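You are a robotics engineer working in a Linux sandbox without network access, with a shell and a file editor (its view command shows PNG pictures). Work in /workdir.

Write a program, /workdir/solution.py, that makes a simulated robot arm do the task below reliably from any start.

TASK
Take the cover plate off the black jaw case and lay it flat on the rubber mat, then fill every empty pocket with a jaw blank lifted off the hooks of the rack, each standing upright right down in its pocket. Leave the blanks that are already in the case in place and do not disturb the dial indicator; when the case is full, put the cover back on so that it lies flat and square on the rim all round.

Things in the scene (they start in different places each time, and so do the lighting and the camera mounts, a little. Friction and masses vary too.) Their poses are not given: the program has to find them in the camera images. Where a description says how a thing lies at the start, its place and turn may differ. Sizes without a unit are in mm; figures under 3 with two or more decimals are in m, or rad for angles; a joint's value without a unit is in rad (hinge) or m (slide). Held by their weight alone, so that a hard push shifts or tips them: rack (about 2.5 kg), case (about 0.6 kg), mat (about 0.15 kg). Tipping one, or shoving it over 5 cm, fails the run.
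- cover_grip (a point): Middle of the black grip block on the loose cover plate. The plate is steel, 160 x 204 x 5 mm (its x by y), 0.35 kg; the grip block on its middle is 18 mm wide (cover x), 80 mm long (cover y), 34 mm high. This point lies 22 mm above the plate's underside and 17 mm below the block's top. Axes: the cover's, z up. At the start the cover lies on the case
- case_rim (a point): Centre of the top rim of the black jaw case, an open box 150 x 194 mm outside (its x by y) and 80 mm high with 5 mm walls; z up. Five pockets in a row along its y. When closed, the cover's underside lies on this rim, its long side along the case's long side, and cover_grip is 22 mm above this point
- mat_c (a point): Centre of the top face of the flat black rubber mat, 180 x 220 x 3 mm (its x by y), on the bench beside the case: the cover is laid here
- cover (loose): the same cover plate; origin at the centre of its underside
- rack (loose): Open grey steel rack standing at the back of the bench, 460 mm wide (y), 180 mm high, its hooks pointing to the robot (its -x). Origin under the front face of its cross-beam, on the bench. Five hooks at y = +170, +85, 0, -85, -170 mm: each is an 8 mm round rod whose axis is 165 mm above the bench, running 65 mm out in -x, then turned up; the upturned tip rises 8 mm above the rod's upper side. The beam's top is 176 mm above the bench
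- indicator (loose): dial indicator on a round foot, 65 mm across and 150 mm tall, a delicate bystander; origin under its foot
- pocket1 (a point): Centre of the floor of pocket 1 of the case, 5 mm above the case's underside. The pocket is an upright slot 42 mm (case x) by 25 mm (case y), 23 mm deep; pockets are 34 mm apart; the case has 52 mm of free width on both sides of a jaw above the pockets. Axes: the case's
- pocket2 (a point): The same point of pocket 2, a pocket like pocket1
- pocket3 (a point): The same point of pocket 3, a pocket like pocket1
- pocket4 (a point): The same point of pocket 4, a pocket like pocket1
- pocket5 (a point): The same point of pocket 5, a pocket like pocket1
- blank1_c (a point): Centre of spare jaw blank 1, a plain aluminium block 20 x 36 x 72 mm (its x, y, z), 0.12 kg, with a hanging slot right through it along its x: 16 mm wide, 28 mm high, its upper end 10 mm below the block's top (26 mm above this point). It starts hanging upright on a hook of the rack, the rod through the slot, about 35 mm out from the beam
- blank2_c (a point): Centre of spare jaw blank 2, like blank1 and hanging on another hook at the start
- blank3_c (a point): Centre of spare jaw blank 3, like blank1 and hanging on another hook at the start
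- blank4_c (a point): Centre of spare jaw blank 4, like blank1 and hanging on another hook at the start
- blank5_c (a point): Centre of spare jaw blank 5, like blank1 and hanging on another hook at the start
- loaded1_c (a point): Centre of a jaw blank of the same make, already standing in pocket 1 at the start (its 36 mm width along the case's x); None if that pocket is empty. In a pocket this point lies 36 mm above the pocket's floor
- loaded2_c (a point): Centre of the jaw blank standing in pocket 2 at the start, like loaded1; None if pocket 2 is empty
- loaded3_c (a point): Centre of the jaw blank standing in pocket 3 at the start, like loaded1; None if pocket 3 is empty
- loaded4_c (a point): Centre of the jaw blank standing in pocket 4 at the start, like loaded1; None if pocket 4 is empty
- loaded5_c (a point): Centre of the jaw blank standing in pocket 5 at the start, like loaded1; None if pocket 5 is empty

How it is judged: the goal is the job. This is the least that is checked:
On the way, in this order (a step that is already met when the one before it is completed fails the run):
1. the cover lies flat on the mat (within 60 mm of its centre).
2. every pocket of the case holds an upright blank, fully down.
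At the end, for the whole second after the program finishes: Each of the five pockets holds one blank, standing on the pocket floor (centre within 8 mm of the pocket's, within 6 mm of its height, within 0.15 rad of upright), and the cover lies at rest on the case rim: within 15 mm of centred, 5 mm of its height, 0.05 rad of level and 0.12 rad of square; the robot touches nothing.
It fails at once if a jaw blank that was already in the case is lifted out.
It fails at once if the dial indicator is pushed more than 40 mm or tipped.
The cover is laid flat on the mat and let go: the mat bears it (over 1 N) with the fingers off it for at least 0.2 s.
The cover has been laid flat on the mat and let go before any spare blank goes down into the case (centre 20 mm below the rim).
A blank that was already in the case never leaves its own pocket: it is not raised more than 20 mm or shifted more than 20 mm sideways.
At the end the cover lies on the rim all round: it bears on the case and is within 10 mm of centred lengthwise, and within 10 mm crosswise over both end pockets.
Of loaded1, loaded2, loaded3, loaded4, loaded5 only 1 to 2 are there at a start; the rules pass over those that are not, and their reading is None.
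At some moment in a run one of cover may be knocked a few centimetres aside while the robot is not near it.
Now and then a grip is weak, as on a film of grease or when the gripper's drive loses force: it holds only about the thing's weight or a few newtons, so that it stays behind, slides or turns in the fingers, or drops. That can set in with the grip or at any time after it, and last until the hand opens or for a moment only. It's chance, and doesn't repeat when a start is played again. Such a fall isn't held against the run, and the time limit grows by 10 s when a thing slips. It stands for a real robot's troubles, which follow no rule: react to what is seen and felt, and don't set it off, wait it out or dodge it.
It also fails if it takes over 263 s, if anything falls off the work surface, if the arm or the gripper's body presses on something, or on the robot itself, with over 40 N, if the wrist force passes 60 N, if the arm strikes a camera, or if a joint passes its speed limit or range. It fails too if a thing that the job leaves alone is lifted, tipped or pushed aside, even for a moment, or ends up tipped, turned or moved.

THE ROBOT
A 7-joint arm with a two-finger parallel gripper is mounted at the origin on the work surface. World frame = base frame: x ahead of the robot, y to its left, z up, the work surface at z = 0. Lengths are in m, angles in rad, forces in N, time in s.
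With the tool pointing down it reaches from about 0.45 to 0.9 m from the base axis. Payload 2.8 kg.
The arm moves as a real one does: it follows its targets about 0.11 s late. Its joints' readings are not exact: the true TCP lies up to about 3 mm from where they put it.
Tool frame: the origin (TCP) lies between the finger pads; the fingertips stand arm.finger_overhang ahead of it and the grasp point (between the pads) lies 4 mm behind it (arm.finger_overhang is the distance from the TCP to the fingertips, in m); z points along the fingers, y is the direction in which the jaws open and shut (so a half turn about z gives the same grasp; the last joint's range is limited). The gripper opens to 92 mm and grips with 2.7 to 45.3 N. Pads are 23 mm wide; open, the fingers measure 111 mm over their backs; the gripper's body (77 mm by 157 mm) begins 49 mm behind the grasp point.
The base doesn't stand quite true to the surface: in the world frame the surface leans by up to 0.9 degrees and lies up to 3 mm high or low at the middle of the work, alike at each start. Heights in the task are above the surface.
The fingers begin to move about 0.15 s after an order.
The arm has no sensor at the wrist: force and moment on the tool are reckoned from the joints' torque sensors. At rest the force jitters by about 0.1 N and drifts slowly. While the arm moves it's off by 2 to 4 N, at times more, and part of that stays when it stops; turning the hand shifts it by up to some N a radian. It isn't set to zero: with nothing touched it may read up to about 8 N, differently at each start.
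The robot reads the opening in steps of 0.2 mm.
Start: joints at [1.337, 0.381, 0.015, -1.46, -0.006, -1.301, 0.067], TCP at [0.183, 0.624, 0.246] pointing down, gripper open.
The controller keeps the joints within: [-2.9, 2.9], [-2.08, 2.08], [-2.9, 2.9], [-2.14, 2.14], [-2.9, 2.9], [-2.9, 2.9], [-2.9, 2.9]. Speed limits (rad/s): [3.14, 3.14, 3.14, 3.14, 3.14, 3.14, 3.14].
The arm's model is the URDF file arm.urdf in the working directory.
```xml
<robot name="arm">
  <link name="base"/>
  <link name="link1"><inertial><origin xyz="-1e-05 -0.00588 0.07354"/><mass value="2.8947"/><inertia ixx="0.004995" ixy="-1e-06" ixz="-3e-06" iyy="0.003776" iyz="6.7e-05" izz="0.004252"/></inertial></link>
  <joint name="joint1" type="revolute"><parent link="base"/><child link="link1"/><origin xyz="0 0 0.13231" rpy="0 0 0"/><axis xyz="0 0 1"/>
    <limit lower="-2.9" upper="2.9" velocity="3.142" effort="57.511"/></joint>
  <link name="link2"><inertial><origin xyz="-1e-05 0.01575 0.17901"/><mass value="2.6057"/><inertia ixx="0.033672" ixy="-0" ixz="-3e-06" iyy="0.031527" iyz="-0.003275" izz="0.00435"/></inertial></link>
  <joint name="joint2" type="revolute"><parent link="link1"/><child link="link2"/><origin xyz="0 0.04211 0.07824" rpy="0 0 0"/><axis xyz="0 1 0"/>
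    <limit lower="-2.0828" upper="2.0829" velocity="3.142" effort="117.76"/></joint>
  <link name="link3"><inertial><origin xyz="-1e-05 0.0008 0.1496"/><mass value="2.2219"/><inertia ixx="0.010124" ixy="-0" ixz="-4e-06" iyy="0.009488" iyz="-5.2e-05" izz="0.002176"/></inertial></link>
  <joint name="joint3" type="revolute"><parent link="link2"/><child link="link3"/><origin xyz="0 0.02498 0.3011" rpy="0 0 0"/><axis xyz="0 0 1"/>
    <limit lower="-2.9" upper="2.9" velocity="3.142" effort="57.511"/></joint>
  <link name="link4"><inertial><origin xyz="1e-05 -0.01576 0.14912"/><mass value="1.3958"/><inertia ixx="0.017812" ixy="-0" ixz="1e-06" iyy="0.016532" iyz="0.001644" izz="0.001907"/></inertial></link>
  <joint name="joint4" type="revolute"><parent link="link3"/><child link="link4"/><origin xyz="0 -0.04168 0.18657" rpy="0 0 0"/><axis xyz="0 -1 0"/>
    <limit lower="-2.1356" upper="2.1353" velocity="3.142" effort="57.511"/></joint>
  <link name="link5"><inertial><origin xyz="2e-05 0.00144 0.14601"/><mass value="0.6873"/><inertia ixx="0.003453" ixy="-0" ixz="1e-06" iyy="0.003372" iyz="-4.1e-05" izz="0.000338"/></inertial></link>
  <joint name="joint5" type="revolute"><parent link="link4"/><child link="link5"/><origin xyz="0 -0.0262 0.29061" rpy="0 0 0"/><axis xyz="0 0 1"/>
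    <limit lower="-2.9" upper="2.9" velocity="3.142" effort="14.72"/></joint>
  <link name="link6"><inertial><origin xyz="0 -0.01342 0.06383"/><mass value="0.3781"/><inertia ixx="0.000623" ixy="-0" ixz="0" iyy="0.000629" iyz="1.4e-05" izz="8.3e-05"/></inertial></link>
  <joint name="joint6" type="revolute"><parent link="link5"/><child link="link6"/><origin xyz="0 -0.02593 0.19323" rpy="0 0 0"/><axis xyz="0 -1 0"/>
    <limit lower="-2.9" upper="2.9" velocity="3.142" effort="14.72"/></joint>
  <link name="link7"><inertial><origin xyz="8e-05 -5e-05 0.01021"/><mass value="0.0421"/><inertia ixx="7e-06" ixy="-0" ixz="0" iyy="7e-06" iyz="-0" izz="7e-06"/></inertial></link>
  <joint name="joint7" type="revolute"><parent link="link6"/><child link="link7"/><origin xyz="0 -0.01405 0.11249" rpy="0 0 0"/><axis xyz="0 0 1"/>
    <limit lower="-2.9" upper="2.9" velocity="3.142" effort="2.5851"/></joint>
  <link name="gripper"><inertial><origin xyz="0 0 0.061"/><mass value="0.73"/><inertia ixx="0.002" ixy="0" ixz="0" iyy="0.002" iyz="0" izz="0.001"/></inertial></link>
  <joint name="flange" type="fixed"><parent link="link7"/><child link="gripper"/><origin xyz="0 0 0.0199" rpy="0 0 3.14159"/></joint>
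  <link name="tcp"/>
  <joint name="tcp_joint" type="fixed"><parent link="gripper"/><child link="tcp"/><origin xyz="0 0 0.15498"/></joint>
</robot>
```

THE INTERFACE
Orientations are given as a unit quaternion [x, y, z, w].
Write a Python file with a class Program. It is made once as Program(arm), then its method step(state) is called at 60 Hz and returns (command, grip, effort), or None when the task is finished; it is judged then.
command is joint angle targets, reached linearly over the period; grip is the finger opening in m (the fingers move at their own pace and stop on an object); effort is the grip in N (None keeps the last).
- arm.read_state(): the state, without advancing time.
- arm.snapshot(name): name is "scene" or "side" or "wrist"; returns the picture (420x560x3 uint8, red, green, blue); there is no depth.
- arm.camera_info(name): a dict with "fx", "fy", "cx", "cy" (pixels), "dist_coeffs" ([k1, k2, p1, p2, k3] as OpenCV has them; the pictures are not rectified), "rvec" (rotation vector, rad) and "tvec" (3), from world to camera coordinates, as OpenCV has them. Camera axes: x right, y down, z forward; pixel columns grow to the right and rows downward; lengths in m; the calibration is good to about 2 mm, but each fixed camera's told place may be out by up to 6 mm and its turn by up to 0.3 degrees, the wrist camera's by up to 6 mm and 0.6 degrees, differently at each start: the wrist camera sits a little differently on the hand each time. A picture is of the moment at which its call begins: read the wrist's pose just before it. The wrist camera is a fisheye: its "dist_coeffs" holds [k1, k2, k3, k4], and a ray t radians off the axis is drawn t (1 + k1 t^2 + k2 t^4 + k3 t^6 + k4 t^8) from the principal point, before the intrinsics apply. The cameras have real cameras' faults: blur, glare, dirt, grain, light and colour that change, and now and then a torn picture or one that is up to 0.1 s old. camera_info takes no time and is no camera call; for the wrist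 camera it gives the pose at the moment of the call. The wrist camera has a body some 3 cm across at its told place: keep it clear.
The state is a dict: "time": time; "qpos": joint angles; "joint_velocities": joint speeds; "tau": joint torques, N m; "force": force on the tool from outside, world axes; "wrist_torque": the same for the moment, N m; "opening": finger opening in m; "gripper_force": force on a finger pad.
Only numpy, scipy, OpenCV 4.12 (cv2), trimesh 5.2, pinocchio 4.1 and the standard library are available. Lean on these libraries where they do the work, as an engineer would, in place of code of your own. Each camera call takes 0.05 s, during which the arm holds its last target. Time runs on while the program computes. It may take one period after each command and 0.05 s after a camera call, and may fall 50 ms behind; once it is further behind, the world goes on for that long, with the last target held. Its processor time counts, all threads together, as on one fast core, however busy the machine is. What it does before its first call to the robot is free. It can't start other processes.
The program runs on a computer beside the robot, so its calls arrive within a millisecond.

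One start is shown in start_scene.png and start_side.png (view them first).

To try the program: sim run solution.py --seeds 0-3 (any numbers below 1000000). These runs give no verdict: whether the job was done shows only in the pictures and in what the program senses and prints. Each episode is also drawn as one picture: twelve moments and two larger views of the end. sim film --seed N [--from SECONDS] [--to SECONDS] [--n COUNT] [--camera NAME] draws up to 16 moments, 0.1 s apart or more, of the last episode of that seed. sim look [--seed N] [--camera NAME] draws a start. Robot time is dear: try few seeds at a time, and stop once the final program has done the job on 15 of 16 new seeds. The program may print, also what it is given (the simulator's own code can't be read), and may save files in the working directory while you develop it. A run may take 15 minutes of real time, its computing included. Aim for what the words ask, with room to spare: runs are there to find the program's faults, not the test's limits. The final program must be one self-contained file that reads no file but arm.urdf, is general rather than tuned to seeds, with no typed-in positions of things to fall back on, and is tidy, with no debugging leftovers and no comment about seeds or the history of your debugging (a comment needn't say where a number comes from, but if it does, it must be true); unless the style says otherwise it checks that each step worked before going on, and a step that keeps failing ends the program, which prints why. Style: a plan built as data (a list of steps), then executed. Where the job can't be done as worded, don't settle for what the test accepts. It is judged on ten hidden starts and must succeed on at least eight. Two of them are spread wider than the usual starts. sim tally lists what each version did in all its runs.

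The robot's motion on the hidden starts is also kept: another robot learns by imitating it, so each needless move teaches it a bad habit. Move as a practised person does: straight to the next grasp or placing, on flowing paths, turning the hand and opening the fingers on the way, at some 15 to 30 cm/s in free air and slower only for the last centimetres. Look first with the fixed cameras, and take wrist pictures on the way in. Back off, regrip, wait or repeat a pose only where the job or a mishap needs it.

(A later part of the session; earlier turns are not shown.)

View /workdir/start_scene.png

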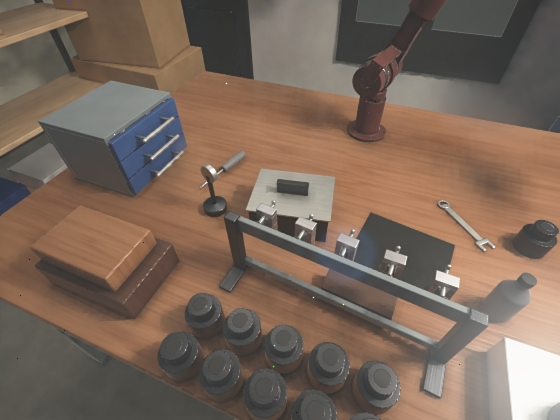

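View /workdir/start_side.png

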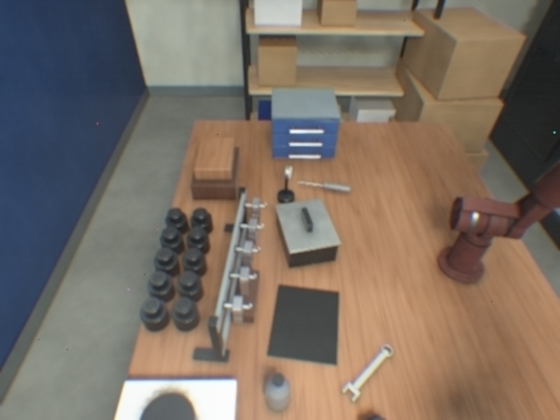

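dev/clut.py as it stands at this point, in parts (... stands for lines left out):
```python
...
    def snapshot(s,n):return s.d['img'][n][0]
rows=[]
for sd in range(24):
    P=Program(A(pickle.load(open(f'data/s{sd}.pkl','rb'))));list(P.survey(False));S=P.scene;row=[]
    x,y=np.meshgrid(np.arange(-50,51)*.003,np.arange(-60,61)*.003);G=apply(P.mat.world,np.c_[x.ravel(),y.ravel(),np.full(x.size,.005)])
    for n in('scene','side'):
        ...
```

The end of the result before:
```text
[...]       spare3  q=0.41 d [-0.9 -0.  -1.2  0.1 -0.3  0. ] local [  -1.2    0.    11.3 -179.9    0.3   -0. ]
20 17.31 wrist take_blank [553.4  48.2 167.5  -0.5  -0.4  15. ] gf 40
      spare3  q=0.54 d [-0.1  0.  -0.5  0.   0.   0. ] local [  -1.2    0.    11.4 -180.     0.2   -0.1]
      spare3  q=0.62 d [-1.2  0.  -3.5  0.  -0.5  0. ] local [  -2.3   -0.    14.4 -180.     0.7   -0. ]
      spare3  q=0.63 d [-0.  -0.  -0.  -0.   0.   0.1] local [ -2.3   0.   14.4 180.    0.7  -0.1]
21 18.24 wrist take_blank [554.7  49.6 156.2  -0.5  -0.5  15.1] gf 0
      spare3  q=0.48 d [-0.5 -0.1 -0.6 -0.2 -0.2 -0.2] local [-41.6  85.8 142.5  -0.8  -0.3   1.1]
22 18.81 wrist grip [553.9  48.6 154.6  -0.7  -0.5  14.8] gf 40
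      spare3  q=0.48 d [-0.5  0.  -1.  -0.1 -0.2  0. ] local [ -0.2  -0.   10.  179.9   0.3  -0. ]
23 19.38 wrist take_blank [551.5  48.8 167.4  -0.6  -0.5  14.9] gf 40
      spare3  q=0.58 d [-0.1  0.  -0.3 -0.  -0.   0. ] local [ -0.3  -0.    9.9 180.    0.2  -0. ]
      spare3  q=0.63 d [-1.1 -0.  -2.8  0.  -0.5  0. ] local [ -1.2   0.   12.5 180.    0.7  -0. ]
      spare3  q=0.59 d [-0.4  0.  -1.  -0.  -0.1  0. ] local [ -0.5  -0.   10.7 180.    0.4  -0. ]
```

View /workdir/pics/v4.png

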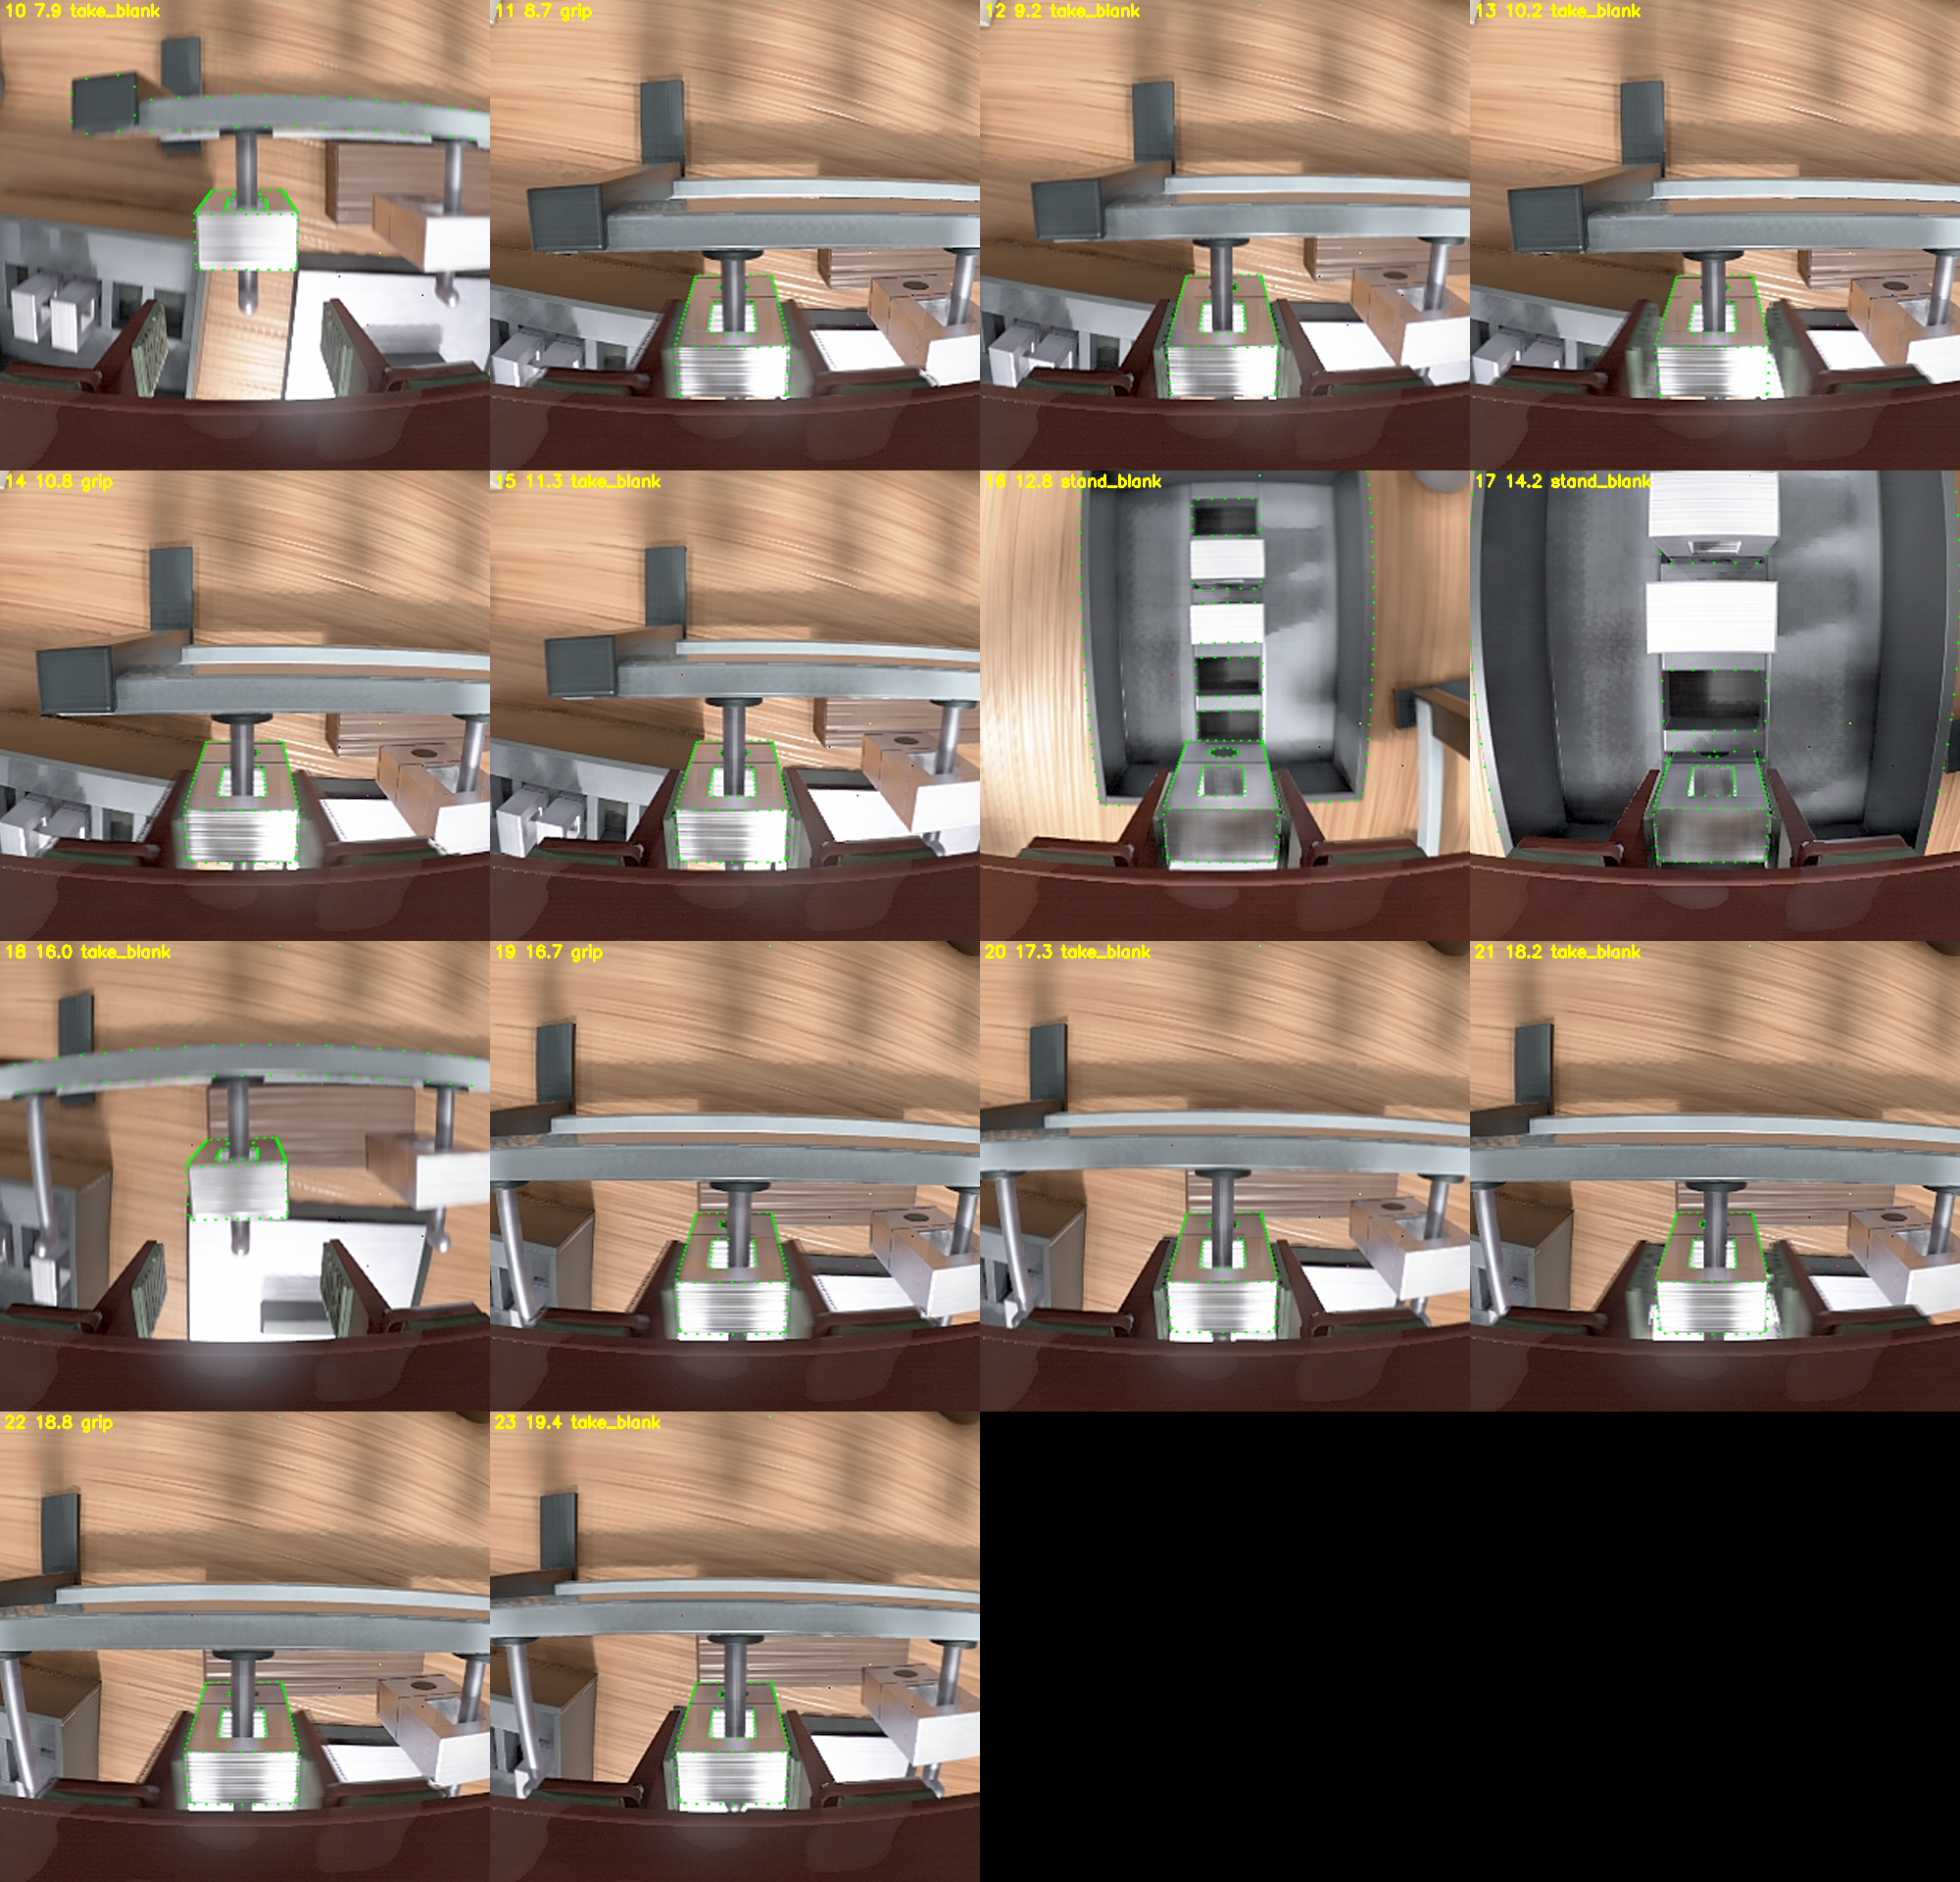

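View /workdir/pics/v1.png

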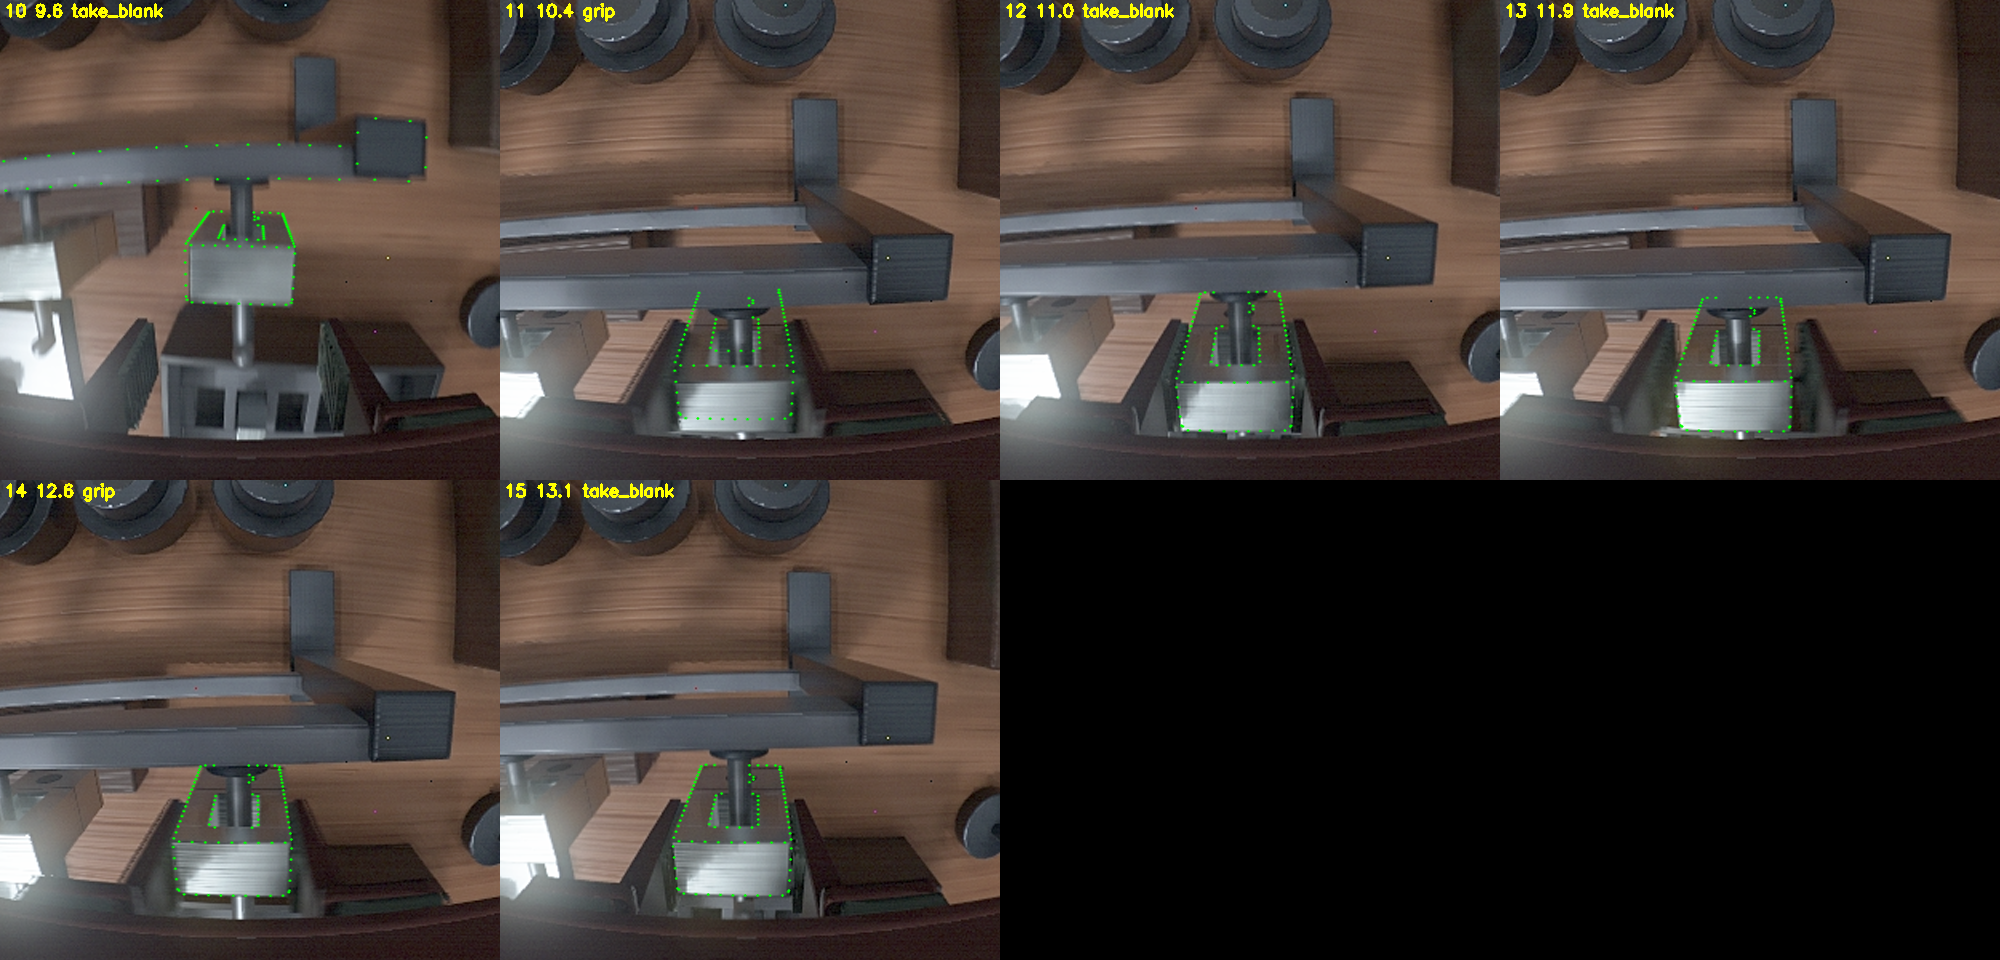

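```bash
cd /workdir; python3 - <<'E'
s=open('solution.py').read()
def rep(a,b):
    global s
    assert s.count(a)>=1,a
    s=s.replace(a,b)
rep("    rods = [block(34, 4.5, 161, 169, x=-34, y=y) for y in HOOK_Y / MM]\n","    hooks = [block(34, 4.5, 161, 169, x=-34, y=y) for y in HOOK_Y / MM]\n    hooks += [block(4, 4.5, 161, 177, x=-65, y=y) for y in HOOK_Y / MM]\n")
rep("posts + rods","posts + hooks")
rep('''    Patch("light", 0.039, 0, 0, 0.004, 0.034, -0.5)]''','''    Patch("light", 0.039, 0, 0, 0.004, 0.034, -0.7)]''')
rep('''Patch("light", 0.005, 0, 0, 0.075, 0.097, 0.5)''','''Patch("light", 0.005, 0, 0, 0.075, 0.097, 0.7)''')
rep("TURN_RATE, SWIVEL_RATE = 1.9, 0.7","TURN_RATE, SWIVEL_RATE = 1.75, 0.7")
rep("if best > 0.04:","if best > 0.03:")
rep('''    def halt(self):
        """Stop where the tool is now."""
        self.point = np.append(self.coordinates(self.tool), self.state["qpos"][2])
''','''    def halt(self, joints):
        """Cut the motion short at these joint angles."""
        self.point = np.append(self.coordinates(self.forward(joints)), joints[2])
''')
rep("        self.held_width = None\n        self.halt()","        self.held_width = None\n        self.halt(self.joints)")
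rep('''                self.halt()
                return True''','''                self.halt(self.state["qpos"])
                return True''')
rep('''            raise Mishap("the hand bumped into something")''','''            self.halt(self.state["qpos"])
            yield from itertools.repeat(None, round(0.3 / DT))
            raise Mishap("the hand bumped into something")''')
rep('''            self.held_width = None
            raise Mishap("the thing''','''            self.held_width = None
            self.halt(self.joints)
            raise Mishap("the thing''')
i=s.index("FAST, BRISK, SLOW")
s=s[:i]+'''FAST, BRISK, SLOW, TOUCH = 0.28, 0.17, 0.055, 0.018
CLEAR_OF_HOOKS_Z, LOOKOUT_Z = 0.140, 0.210
COVER_OPENING, HOOK_OPENING, POCKET_OPENING = 0.055, 0.062, 0.050
ATTEMPTS, REGRIPS = 5, 3
SLIP = 0.004

ON_BENCH = spread(5, 5, 0.3, 0.002, 0.002, 0.03)
DRIFT = spread(1, 1, 0.3, 0.002, 0.002, 0.005)
ON_HOOK = spread(5, 1.5, 0.5, 0.02, 0.01, 0.05)
IN_POCKET = spread(1.5, 1.2, 0.3, 0.01, 0.01, 0.04)
SET_DOWN = spread(2, 2, 1.5, 0.01, 0.01, 0.01)

# How much a blank top's outline and its lightness count, by camera, towards a pocket being full.
Cue = namedtuple("Cue", "outline even_outline lightness")
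POCKET_CUES = {"scene": Cue(5, 0.4, 1), "side": Cue(2, 0.26, 2), "wrist": Cue(0, 0, 3)}
CERTAIN = 20

Step = namedtuple("Step", "purpose action arguments", defaults=[()])


class Program:
    def __init__(self, arm):
        self.arm = arm
        self.scene = scene = Scene()
        self.bench, self.hand = scene.add(), scene.add()
        self.cameras = {name: scene.add() for name in ("scene", "side", "wrist")}
        self.cover, self.case = scene.add(COVER), scene.add(CASE)
        self.rack, self.mat = scene.add(RACK), scene.add(MAT)
        self.spares = [scene.add(BLANK) for _ in HOOK_Y]
        self.pockets = [scene.add(BLANK) for _ in POCKET_Y]
        self.fullness = np.zeros(len(POCKET_Y))
        self.mat_shift, self.mat_is_clear = 0.0, True
        self.held = None
        self.robot = Robot(arm)
        self.job = self.execute([
            Step("find the things", self.survey),
            Step("lay the cover on the mat", self.move_cover, (self.mat,)),
            Step("look into the case", self.inspect_case),
            Step("put the cover back on the case", self.move_cover, (self.case,)),
        ])

    def step(self, state):
        self.robot.sense(state)
        if next(self.job, "finished") == "finished":
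            return None
        return self.robot.command()

    def execute(self, plan):
        """Run the steps in turn. A step may give further steps, which come next."""
        while plan:
            step = plan.pop(0)
            for attempt in range(ATTEMPTS):
                try:
                    if attempt:
                        yield from self.recover()
                    plan[:0] = (yield from step.action(*step.arguments, retry=attempt > 0)) or []
                    break
                except Mishap as mishap:
                    self.report(f"trying to {step.purpose}, {mishap}")
            else:
                self.report(f"giving up: could not {step.purpose} in {ATTEMPTS} attempts")
                return
        self.report("done: the case is full and closed")

    def report(self, message):
        print(f"{self.robot.state['time']:.1f} s: {message}")

    def recover(self):
        """Let go of all but a blank that is still held, and rise clear."""
        robot = self.robot
        if self.held is self.cover and robot.held_width:
            yield from self.set_down(raised(robot.aim, 0.019 - robot.point[2]))
            robot.held_width = None
        if not robot.held_width:
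            if self.held:
                self.write_off(self.held)
            self.held = None
            yield from robot.open(max(robot.opening, POCKET_OPENING))
        height = CLEAR_OF_HOOKS_Z if self.held else LOOKOUT_Z
        yield from robot.travel(raised(robot.aim, max(0, height - robot.point[2])), BRISK)
        yield from robot.wait(0.4)

    def write_off(self, frame):
        """Note that a held thing is gone; a blank lost while still on its rod hangs there yet."""
        frame.present = False
        x, y, z = self.rack.world.actInv(self.robot.tool * frame.local).translation
        if frame in self.spares and x > HOOK_END_X - 0.025 and z > RIM_Z:
            hanging = pose(max(x, HOOK_END_X + 0.018), HOOK_Y[self.spares.index(frame)], HANGING_Z)
            self.scene.place(frame, self.rack, hanging, 2 * ON_HOOK)

    # -- looking --------------------------------------------------------------------------------

    def look(self, name="wrist"):
        """Take a picture. The hand's pose in it is the less sure the faster it moves."""
        state, info = self.arm.read_state(), self.arm.camera_info(name)
        picture = self.arm.snapshot(name)
        scene, camera, tool = self.scene, self.cameras[name], self.robot.forward(state["qpos"])
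        smear = 0.04 * self.robot.jacobian(state["qpos"]) @ state["joint_velocities"]
        scene.place(self.hand, None, tool * pin.exp6(-smear / 2),
                    spread(0.3, 0.3, 0.3, 0.001, 0.001, 0.001) + np.outer(smear, smear))
        self.hand.shape = hand_shape(state["opening"])
        if not camera.present and name == "wrist":
            scene.place(camera, self.hand, tool.actInv(told_pose(info)), spread(3, 3, 3, *[0.005] * 3))
        elif not camera.present:
            scene.place(camera, None, told_pose(info), spread(3, 3, 3, *[0.003] * 3))
        elif name != "wrist":
            scene.loosen(camera, spread(1.5, 1.5, 1.5, *[0.001] * 3))
        return View(name, picture, info, camera)

    def refresh(self, view, frame):
        """Update a thing's pose, trusting the new picture more than the old ones. Tells if it is seen."""
        self.scene.loosen(frame, DRIFT)
        return self.scene.observe(view, frame) >= 0.3

    def survey(self, retry):
        """Find the cover, the mat and the rack with the fixed cameras, and the wrist camera's mount."""
        scene = self.scene
        scene.place(self.bench, None, pose(x=0.55), spread(0, 0, 3, 0.01, 0.01, 0))
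        views = [self.look("scene"), self.look("side")]
        things = {"cover": (self.cover, COVER_LOOK, RIM_Z), "mat": (self.mat, MAT_LOOK, 0),
                  "rack": (self.rack, RACK_LOOK, 0)}
        for name, (frame, look, height) in things.items():
            score, found = scene.search(views, look, self.bench.world * pose(z=height), 0.33, 0.7, self.hand)
            if score < 1.7:
                raise Mishap(f"the {name} is not to be seen")
            scene.place(frame, self.bench, self.bench.world.actInv(found), ON_BENCH)
        for spare, y in zip(self.spares, HOOK_Y):
            scene.place(spare, self.rack, pose(HANGING_X, y, HANGING_Z), ON_HOOK)
        for view in views:
            for frame in (self.cover, self.mat, self.rack):
                scene.observe(view, frame)
        for spare in self.spares:
            scene.observe(views[0], spare)
            scene.loosen(spare, spread(2, 1.5, 0, 0.01, 0, 0.03))
        scene.loosen(self.bench, spread(0, 0, 2, 0.005, 0.005, 0))
        scene.loosen(self.rack, ON_BENCH)
        scene.place(self.case, self.bench, self.cover.local * pose(z=-RIM_Z), ON_BENCH)
        self.choose_place_on_mat(views)
        if scene.observe(self.look(), self.hand) < 0.3:
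            raise Mishap("the fingers are not to be seen in the wrist picture")
        goals = [self.cover_spot(self.mat) * COVER_GRASP]
        goals += [self.pocket_spot(pocket) * BLANK_GRASP for pocket in (0, -1)]
        self.robot.make_room(goals)
        yield

    def choose_place_on_mat(self, views):
        """Shift the cover's place along the mat, as little as will keep it off any tool lying there."""
        cell = 0.003
        x, y = np.meshgrid(np.arange(-40, 41) * cell, np.arange(-48, 49) * cell)
        grid = apply(self.mat.world, np.column_stack([x.ravel(), y.ravel(), np.full(x.size, 0.006)]))
        ridges = []
        for view in views:
            pixels, _, inside = view.project(apply(view.camera.world.inverse(), grid))
            light = np.log(view.sample(pixels.reshape(*x.shape, 2)).mean(2) + 10)
            ridge = cv2.morphologyEx(light, cv2.MORPH_TOPHAT, np.ones((13, 13)))
            hidden = (~inside | self.scene.hidden(view, grid)).reshape(x.shape).astype(np.uint8)
            ridges.append(np.where(cv2.dilate(hidden, np.ones((9, 9))), np.inf,
                                   cv2.dilate(ridge, np.ones((3, 3)))))
        ridge = np.min(ridges, axis=0)
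        clutter = y[np.isfinite(ridge) & (ridge > 0.3) & (np.abs(x) < 0.082) & (np.abs(y) < 0.105)]

        def cost(shift):
            rim = apply(self.case.world.actInv(self.mat.world * pose(y=shift)), COVER.points)
            hits_case = (np.abs(rim[:, :2]) < [0.085, 0.107]).all(1).any()
            return hits_case, int((np.abs(clutter - shift) < 0.105).sum() > 3), abs(shift)

        self.mat_shift = min(np.arange(-13, 14) * 0.004, key=cost)
        self.mat_is_clear = not cost(self.mat_shift)[1]
        if not self.mat_is_clear:
            self.report("something lies on the mat, and the cover may not lie quite flat there")

    # -- holding --------------------------------------------------------------------------------

    def grip(self, frame, width):
        """Close on a thing; the fingers centre it and square it up. Gives the picture taken then."""
        yield from self.robot.wait(0.2)
        yield from self.robot.close(width)
        self.held = frame
        error = self.robot.tool.actInv(frame.world * self.grasp)
        x, _, z = error.translation
        local = pose(x, 0, z, pitch=pin.rpy.matrixToRpy(error.rotation)[1]) * self.grasp.inverse()
        self.scene.place(frame, self.hand, local, self.in_hand(3, 0.3, 0.8, 0.004, 0.008, 0.006))
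        view = self.look()
        self.scene.observe(view, frame)
        return view

    @property
    def grasp(self):
        return COVER_GRASP if self.held is self.cover else BLANK_GRASP

    def in_hand(self, *sigmas):
        """The covariance of the held thing's pose, from deviations about the grasp in tool axes."""
        return self.grasp.action @ spread(*sigmas) @ self.grasp.action.T

    def check_hold(self, view):
        """See how the held thing sits in the fingers. Gives how far it has slipped down them."""
        scene, frame = self.scene, self.held
        firm = self.in_hand(0.5, 0.3, 0.5, 0.004, 0.005, 0.004)
        same = scene.fit(view, frame, firm)
        moved = scene.fit(view, frame, self.in_hand(2, 0.3, 9, 0.004, 0.1, 0.004))
        slip = 0.0
        if same and moved and moved.quality > max(0.3, same.quality + 0.08):
            # Only a shift across the line of sight is seen well enough to count.
            after = frame.local * pin.exp6(moved.twist)
            shift = (after * self.grasp).translation - (frame.local * self.grasp).translation
            sight = view.camera.local.translation
            slip = np.linalg.norm(np.cross(shift, sight)) / np.linalg.norm(sight[:2])
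            if slip > SLIP / 2 or np.linalg.norm(moved.twist[3:]) > 0.06:
                scene.place(frame, self.hand, after, 4 * firm)
        scene.observe(view, frame)
        return slip

    def hold_is_good(self):
        return self.check_hold(self.look()) < SLIP and not self.robot.grip_is_weak

    def tool_for(self, spot):
        """The tool pose that brings the held thing to a pose."""
        return spot * self.held.local.inverse()

    def let_go(self, opening, parent, spot, covariance):
        """Open the fingers, expecting the held thing to stay at a spot."""
        frame, self.held = self.held, None
        self.scene.place(frame, parent, parent.world.actInv(spot), covariance)
        yield from self.robot.open(opening)

    def hook_gap(self, tool):
        """The gap between the gripper's body and the nearest hook, seen from above."""
        tips = np.array([[HOOK_END_X + 0.004, y, 0.17] for y in HOOK_Y])
        outside = np.abs(apply(tool.actInv(self.rack.world), tips)[:, :2]) - BODY_HALF_SIZE
        return (np.linalg.norm(np.maximum(outside, 0), axis=1) + np.minimum(outside.max(1), 0)).min() - 0.004

    # -- the cover ------------------------------------------------------------------------------

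    def cover_spot(self, support):
        return support.world * (pose(z=RIM_Z) if support is self.case else pose(y=self.mat_shift, z=MAT_Z))

    def find_cover(self, views, planes, reach):
        """Search for the cover on some planes, and fit it where it is found best. Tells if it is found."""
        scene = self.scene
        score, found = max((scene.search(views, COVER_LOOK, plane, reach, 0.7, self.hand)
                            for plane in planes), key=lambda result: result[0])
        if score < 1.9:
            return False
        scene.place(self.cover, self.bench, self.bench.world.actInv(found), spread(4, 4, 2, 0.03, 0.03, 0.03))
        for view in views:
            scene.observe(view, self.cover)
        return True

    def find_lost_cover(self):
        """Search for the cover lying flat anywhere, or leaning on any side of the case."""
        views = [self.look(name) for name in self.cameras]
        middle = self.bench.world * pose(x=-0.08)
        planes = [middle * pose(z=height) for height in (MAT_Z, RIM_Z)]
        if self.find_cover(views, planes, 0.33) and self.scene.observe(views[-1], self.cover) > 0.55:
            return
        planes = [self.cover.world] if self.cover.present else []
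        for side, tilt in itertools.product((-1, 1), np.arange(0.15, 0.85, 0.1)):
            planes.append(self.case.world * pose(y=side * 0.097, z=RIM_Z, roll=-side * tilt))
            planes.append(self.case.world * pose(x=side * 0.075, z=RIM_Z, pitch=side * tilt))
        if not self.find_cover(views, planes, 0.1):
            raise Mishap("the cover is not to be seen")

    def track_cover(self, view):
        """Update the cover from a wrist picture, searching around if it is not where it was."""
        self.scene.loosen(self.cover, spread(4, 4, 0.5, 0.002, 0.002, 0.02))
        if self.scene.observe(view, self.cover, 0.55) < 0.55:
            if not self.find_cover([view], [self.cover.world], 0.12):
                raise Mishap("the cover is not where it was")

    def reach_for_cover(self):
        """Come down over the cover's grip block, looking on the way in."""
        robot = self.robot
        for _ in range(3):
            grasp = self.cover.world * COVER_GRASP
            robot.make_room([grasp])
            above = grasp * pose(z=-0.08)
            above = raised(above, max(0, CLEAR_OF_HOOKS_Z - above.translation[2]))
            if robot.point[2] < CLEAR_OF_HOOKS_Z and distance(robot.aim, above) > 0.1:
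                yield from robot.travel(raised(robot.aim, CLEAR_OF_HOOKS_Z - robot.point[2]), FAST)
            robot.opening = COVER_OPENING
            yield from robot.travel(above, FAST)
            yield from robot.travel(grasp * pose(z=-0.036), BRISK)
            view = self.look()
            self.track_cover(view)
            self.scene.observe(view, self.hand)
            if distance(grasp, self.cover.world * COVER_GRASP) < 0.012:
                break
        yield from robot.travel(self.cover.world * COVER_GRASP * pose(z=-0.012), BRISK)

    def carry_cover(self, support):
        """Lift the held cover clear of the case and bring it over the support."""
        robot = self.robot
        height = self.cover_spot(self.case).translation[2] + 0.035
        yield from robot.travel(raised(robot.aim, max(0.03, height - self.cover.world.translation[2])), BRISK)
        spot = self.cover_spot(support)
        yield from robot.travel(self.tool_for(raised(spot, height - spot.translation[2])), FAST)

    def set_down(self, goal):
        """Lower the held cover until it is borne."""
        yield from self.robot.press([(raised(goal, 0.004), SLOW), (raised(goal, -0.003), TOUCH)], 6.5)

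    def cover_lies_on(self, support):
        error = self.cover_spot(support).actInv(self.cover.world)
        roll, pitch, yaw = np.abs(pin.rpy.matrixToRpy(error.rotation))
        off_centre, off_square = (0.005, 0.04) if support is self.case else (0.012, 0.15)
        high, tilted = (0.004, 0.03) if support is self.case or self.mat_is_clear else (0.008, 0.09)
        return (np.abs(error.translation[:2]).max() < off_centre and yaw < off_square
                and abs(error.translation[2]) < high and max(roll, pitch) < tilted)

    def move_cover(self, support, retry):
        """Take the cover from wherever it lies, and lay it on the mat or the case."""
        robot = self.robot
        if retry:
            self.find_lost_cover()
            if self.cover_lies_on(support):
                return
        elif support is self.case:
            self.find_cover([self.look("scene"), self.look("side")], [self.cover_spot(self.mat)], 0.18)

        yield from self.reach_for_cover()
        for _ in range(REGRIPS):
            lay = self.cover.world
            yield from robot.travel(lay * COVER_GRASP, 2 * SLOW)
            yield from self.grip(self.cover, HANDLE_WIDTH)
            carrying = self.carry_cover(support)
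            yield from itertools.islice(carrying, round(0.37 / DT))
            if self.hold_is_good():
                break
            self.report("the grip on the cover is weak, gripping again")
            robot.halt(robot.joints)
            yield from robot.press([(lay * COVER_GRASP, SLOW)], 6.5)
            yield from self.let_go(COVER_OPENING, self.bench, lay, SET_DOWN)
            self.track_cover(self.look())
        else:
            raise Mishap("the cover does not come along")
        yield from carrying

        yield from robot.travel(raised(self.tool_for(self.cover_spot(support)), 0.015), BRISK)
        self.check_hold(self.look())
        yield from self.set_down(self.tool_for(self.cover_spot(support)))
        yield from self.let_go(COVER_OPENING, self.bench, self.cover_spot(support), SET_DOWN)
        self.track_cover(self.look())
        if not self.cover_lies_on(support):
            raise Mishap("the cover does not lie flat and square")
        if support is self.case:
            yield from robot.travel(raised(robot.aim, 0.06), BRISK)
            yield from robot.wait(0.5)

    # -- the pockets ----------------------------------------------------------------------------

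    @staticmethod
    def seat(pocket):
        """The pose, in the case, of a blank that stands in a pocket."""
        return pose(y=POCKET_Y[pocket], z=FLOOR_Z + BLANK_HALF_HEIGHT, yaw=QUARTER)

    def pocket_spot(self, pocket):
        """The pose in which to insert a blank: leaning a little if the hand would graze a hook."""
        upright = self.case.world * self.seat(pocket)
        lean = np.clip((0.008 - self.hook_gap(upright * BLANK_GRASP)) / 0.1, 0, 0.13)
        pivot = pose(z=POCKET_DEPTH / 2 - BLANK_HALF_HEIGHT)
        return upright * pivot * pose(roll=-lean) * pivot.inverse()

'''+s[s.index("    def lightness"):s.index("    def fill_pocket")]+'''    def fill_pocket(self, pocket, retry):
        if retry and not self.held:
            # A dropped blank may have landed in a pocket.
            self.fullness[self.fullness < 0] = -1
            for name in ("scene", "wrist"):
                self.weigh_pockets(self.look(name))
        if self.fullness[pocket] > 0:
            return
        if not self.held:
            yield from self.take_blank(pocket)
        yield from self.stand_blank(pocket)

    # -- the blanks -----------------------------------------------------------------------------

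    def hanging(self):
        return [spare for spare in self.spares if spare.present and spare.parent is self.rack]

    def reach_for_blank(self, spare):
        """Come in over the hook's tip, looking on the way."""
        robot = self.robot
        if robot.point[2] < CLEAR_OF_HOOKS_Z:
            yield from robot.travel(raised(robot.aim, CLEAR_OF_HOOKS_Z - robot.point[2]), FAST)
        robot.opening = HOOK_OPENING
        yield from robot.travel(spare.world * BLANK_GRASP * pose(x=-0.05, z=-0.042), FAST)
        yield from robot.travel(spare.world * BLANK_GRASP * pose(x=-0.014, z=-0.013), 0.14)
        yield from robot.travel(spare.world * BLANK_GRASP * pose(x=-0.003, z=-0.003), SLOW)
        for _ in range(3):
            view = self.look()
            self.refresh(view, self.rack)
            if self.refresh(view, spare):
                return
            yield from robot.wait(0.2)
        spare.present = False
        raise Mishap("no blank hangs on the hook")

    def take_blank(self, pocket):
        """Lift the spare blank nearest to a pocket off its hook."""
        robot = self.robot
        if not self.hanging():
            raise Mishap("no spare blank is left on the rack")
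        spare = min(self.hanging(), key=lambda frame: distance(frame.world, self.pocket_spot(pocket)))
        yield from self.reach_for_blank(spare)

        # Lift the slot clear of the upturned tip, and make sure of it before drawing the blank off.
        outwards = -self.rack.world.rotation[:, 0]
        for _ in range(REGRIPS):
            hung = spare.world
            yield from robot.travel(hung * BLANK_GRASP, SLOW)
            spare.present = False  # Unless the fingers find it, it is not tried again.
            view = yield from self.grip(spare, BLANK_WIDTH)
            for frame in [self.rack] + self.hanging():
                self.refresh(view, frame)
            to_go = self.rack.world.actInv(spare.world).translation[0] - HOOK_END_X + 0.029
            lifted = raised(robot.aim, 0.015)
            yield from robot.travel(lifted, 0.07)
            yield from robot.travel(pose(*0.010 * outwards) * lifted, 0.035)
            if self.hold_is_good():
                break
            self.report("the grip on the blank is weak, gripping again")
            robot.halt(robot.joints)
            yield from robot.press([(hung * BLANK_GRASP, SLOW)], 5)
            yield from self.let_go(HOOK_OPENING, self.rack, hung, ON_HOOK)
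            self.scene.observe(self.look(), spare)
        else:
            raise Mishap("the blank does not come along")
        yield from robot.travel(pose(*to_go * outwards) * lifted, BRISK)

    def stand_blank(self, pocket):
        """Carry the held blank to a pocket and stand it on the floor."""
        robot = self.robot

        def over(height):
            return raised(self.tool_for(self.pocket_spot(pocket)), height)

        yield from robot.travel(over(0.108), FAST)
        yield from robot.travel(over(POCKET_DEPTH + 0.018), BRISK)
        before = over(0)
        view = self.look()
        self.check_hold(view)
        if not self.refresh(view, self.case):
            raise Mishap("the case is not to be seen")
        self.weigh_pockets(view)
        robot.shift(over(0).translation - before.translation)
        yield from robot.press([(over(0.005), SLOW), (over(-0.002), TOUCH)], 5)

        view = self.look()
        self.check_hold(view)
        self.refresh(view, self.case)
        error = self.pocket_spot(pocket).actInv(self.held.world).translation
        if abs(error[2] - 2 * BLANK_HALF_HEIGHT) < 0.008:
            self.note_pocket(pocket, CERTAIN)
            raise Mishap("the pocket already holds a blank")
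        if error[2] > POCKET_DEPTH / 2 or np.abs(error[:2]).max() > 0.006:
            raise Mishap(f"the blank stopped {error[2] / MM:.0f} mm above the pocket's floor")
        blank = self.held
        yield from self.let_go(POCKET_OPENING, self.case, self.case.world * self.seat(pocket), IN_POCKET)
        stands = error[2] < 0.004 or self.scene.observe(self.look(), blank) > 0.35
        blank.present = False
        if not stands:
            raise Mishap("the blank has not settled in its pocket")
        self.note_pocket(pocket, CERTAIN)
'''
open('solution.py','w').write(s)
E
cat > dev/clut.py <<'E'
import sys;sys.path.insert(0,'dev')
from off import *
class A:
    def __init__(s,d,k):s.d=d;s.k=k
    def read_state(s):return s.d['state']
    def camera_info(s,n):return s.d['info'][n]
    def snapshot(s,n):return s.d['img'][n][s.k if n!='wrist' else 0]
for sd in range(24):
    o=[]
    for k in range(3):
        P=Program(A(pickle.load(open(f'data/s{sd}.pkl','rb')),k));t=time.process_time();list(P.survey(False));o.append((round(P.mat_shift*1e3),P.mat_is_clear))
    print(sd,o,'swivel %.2f'%P.robot.swivel,'%.2f'%(time.process_time()-t),[round(P.hook_gap(P.case.world*P.seat(k)*BLANK_GRASP)*1e3) for k in range(5)])
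E
python3 dev/clut.py
```

```text
0 [(28, True), (28, True), (28, True)] swivel 0.02 0.90 [8, 19, 19, 21, 30]
1 [(0, True), (0, True), (0, True)] swivel 0.02 0.93 [86, 60, 45, 44, 43]
2 [(0, True), (0, True), (0, True)] swivel -0.43 0.91 [83, 81, 65, 62, 53]
3 [(0, True), (0, True), (0, True)] swivel -0.28 0.97 [97, 69, 50, 47, 47]
4 [(0, True), (0, True), (0, True)] swivel -0.73 0.89 [7, 41, 75, 109, 143]
0.0 s: something lies on the mat, and the cover may not lie quite flat there
0.0 s: something lies on the mat, and the cover may not lie quite flat there
0.0 s: something lies on the mat, and the cover may not lie quite flat there
5 [(0, False), (0, False), (0, False)] swivel 0.02 0.86 [43, 50, 50, 53, 57]
6 [(12, True), (12, True), (12, True)] swivel 0.02 0.89 [14, 14, 23, 23, 28]
7 [(0, True), (0, True), (0, True)] swivel -0.73 0.98 [35, 35, 36, 40, 40]
8 [(0, True), (0, True), (0, True)] swivel -0.28 0.84 [50, 58, 65, 66, 80]
9 [(0, True), (0, True), (0, True)] swivel 0.02 0.90 [35, 35, 36, 51, 79]
10 [(0, True), (0, True), (0, True)] swivel -0.58 0.91 [108, 104, 104, 104, 108]
11 [(0, True), (0, True), (0, True)] swivel -0.43 0.86 [80, 80, 80, 82, 96]
12 [(0, True), (0, True), (0, True)] swivel -0.13 0.88 [98, 83, 79, 79, 79]
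13 [(0, True), (0, True), (0, True)] swivel -0.43 0.87 [59, 62, 62, 66, 66]
14 [(0, True), (0, True), (0, True)] swivel -0.13 0.92 [69, 61, 53, 53, 39]
15 [(0, True), (0, True), (0, True)] swivel 0.02 0.91 [39, 39, 47, 47, 48]
16 [(0, True), (0, True), (0, True)] swivel -0.58 0.93 [100, 71, 48, 42, 42]
17 [(0, True), (0, True), (0, True)] swivel -0.13 0.92 [72, 58, 57, 47, 40]
18 [(0, True), (0, True), (0, True)] swivel 0.02 0.88 [46, 51, 53, 67, 67]
19 [(0, True), (0, True), (0, True)] swivel -0.28 0.83 [10, 13, 16, 16, 21]
20 [(0, True), (0, True), (0, True)] swivel -0.28 0.80 [14, 15, 27, 27, 36]
21 [(0, True), (0, True), (0, True)] swivel -0.28 0.70 [67, 59, 57, 56, 48]
22 [(0, True), (0, True), (0, True)] swivel 0.02 0.71 [19, 26, 47, 48, 61]
23 [(0, True), (0, True), (0, True)] swivel -0.13 0.85 [73, 73, 73, 74, 87]
```

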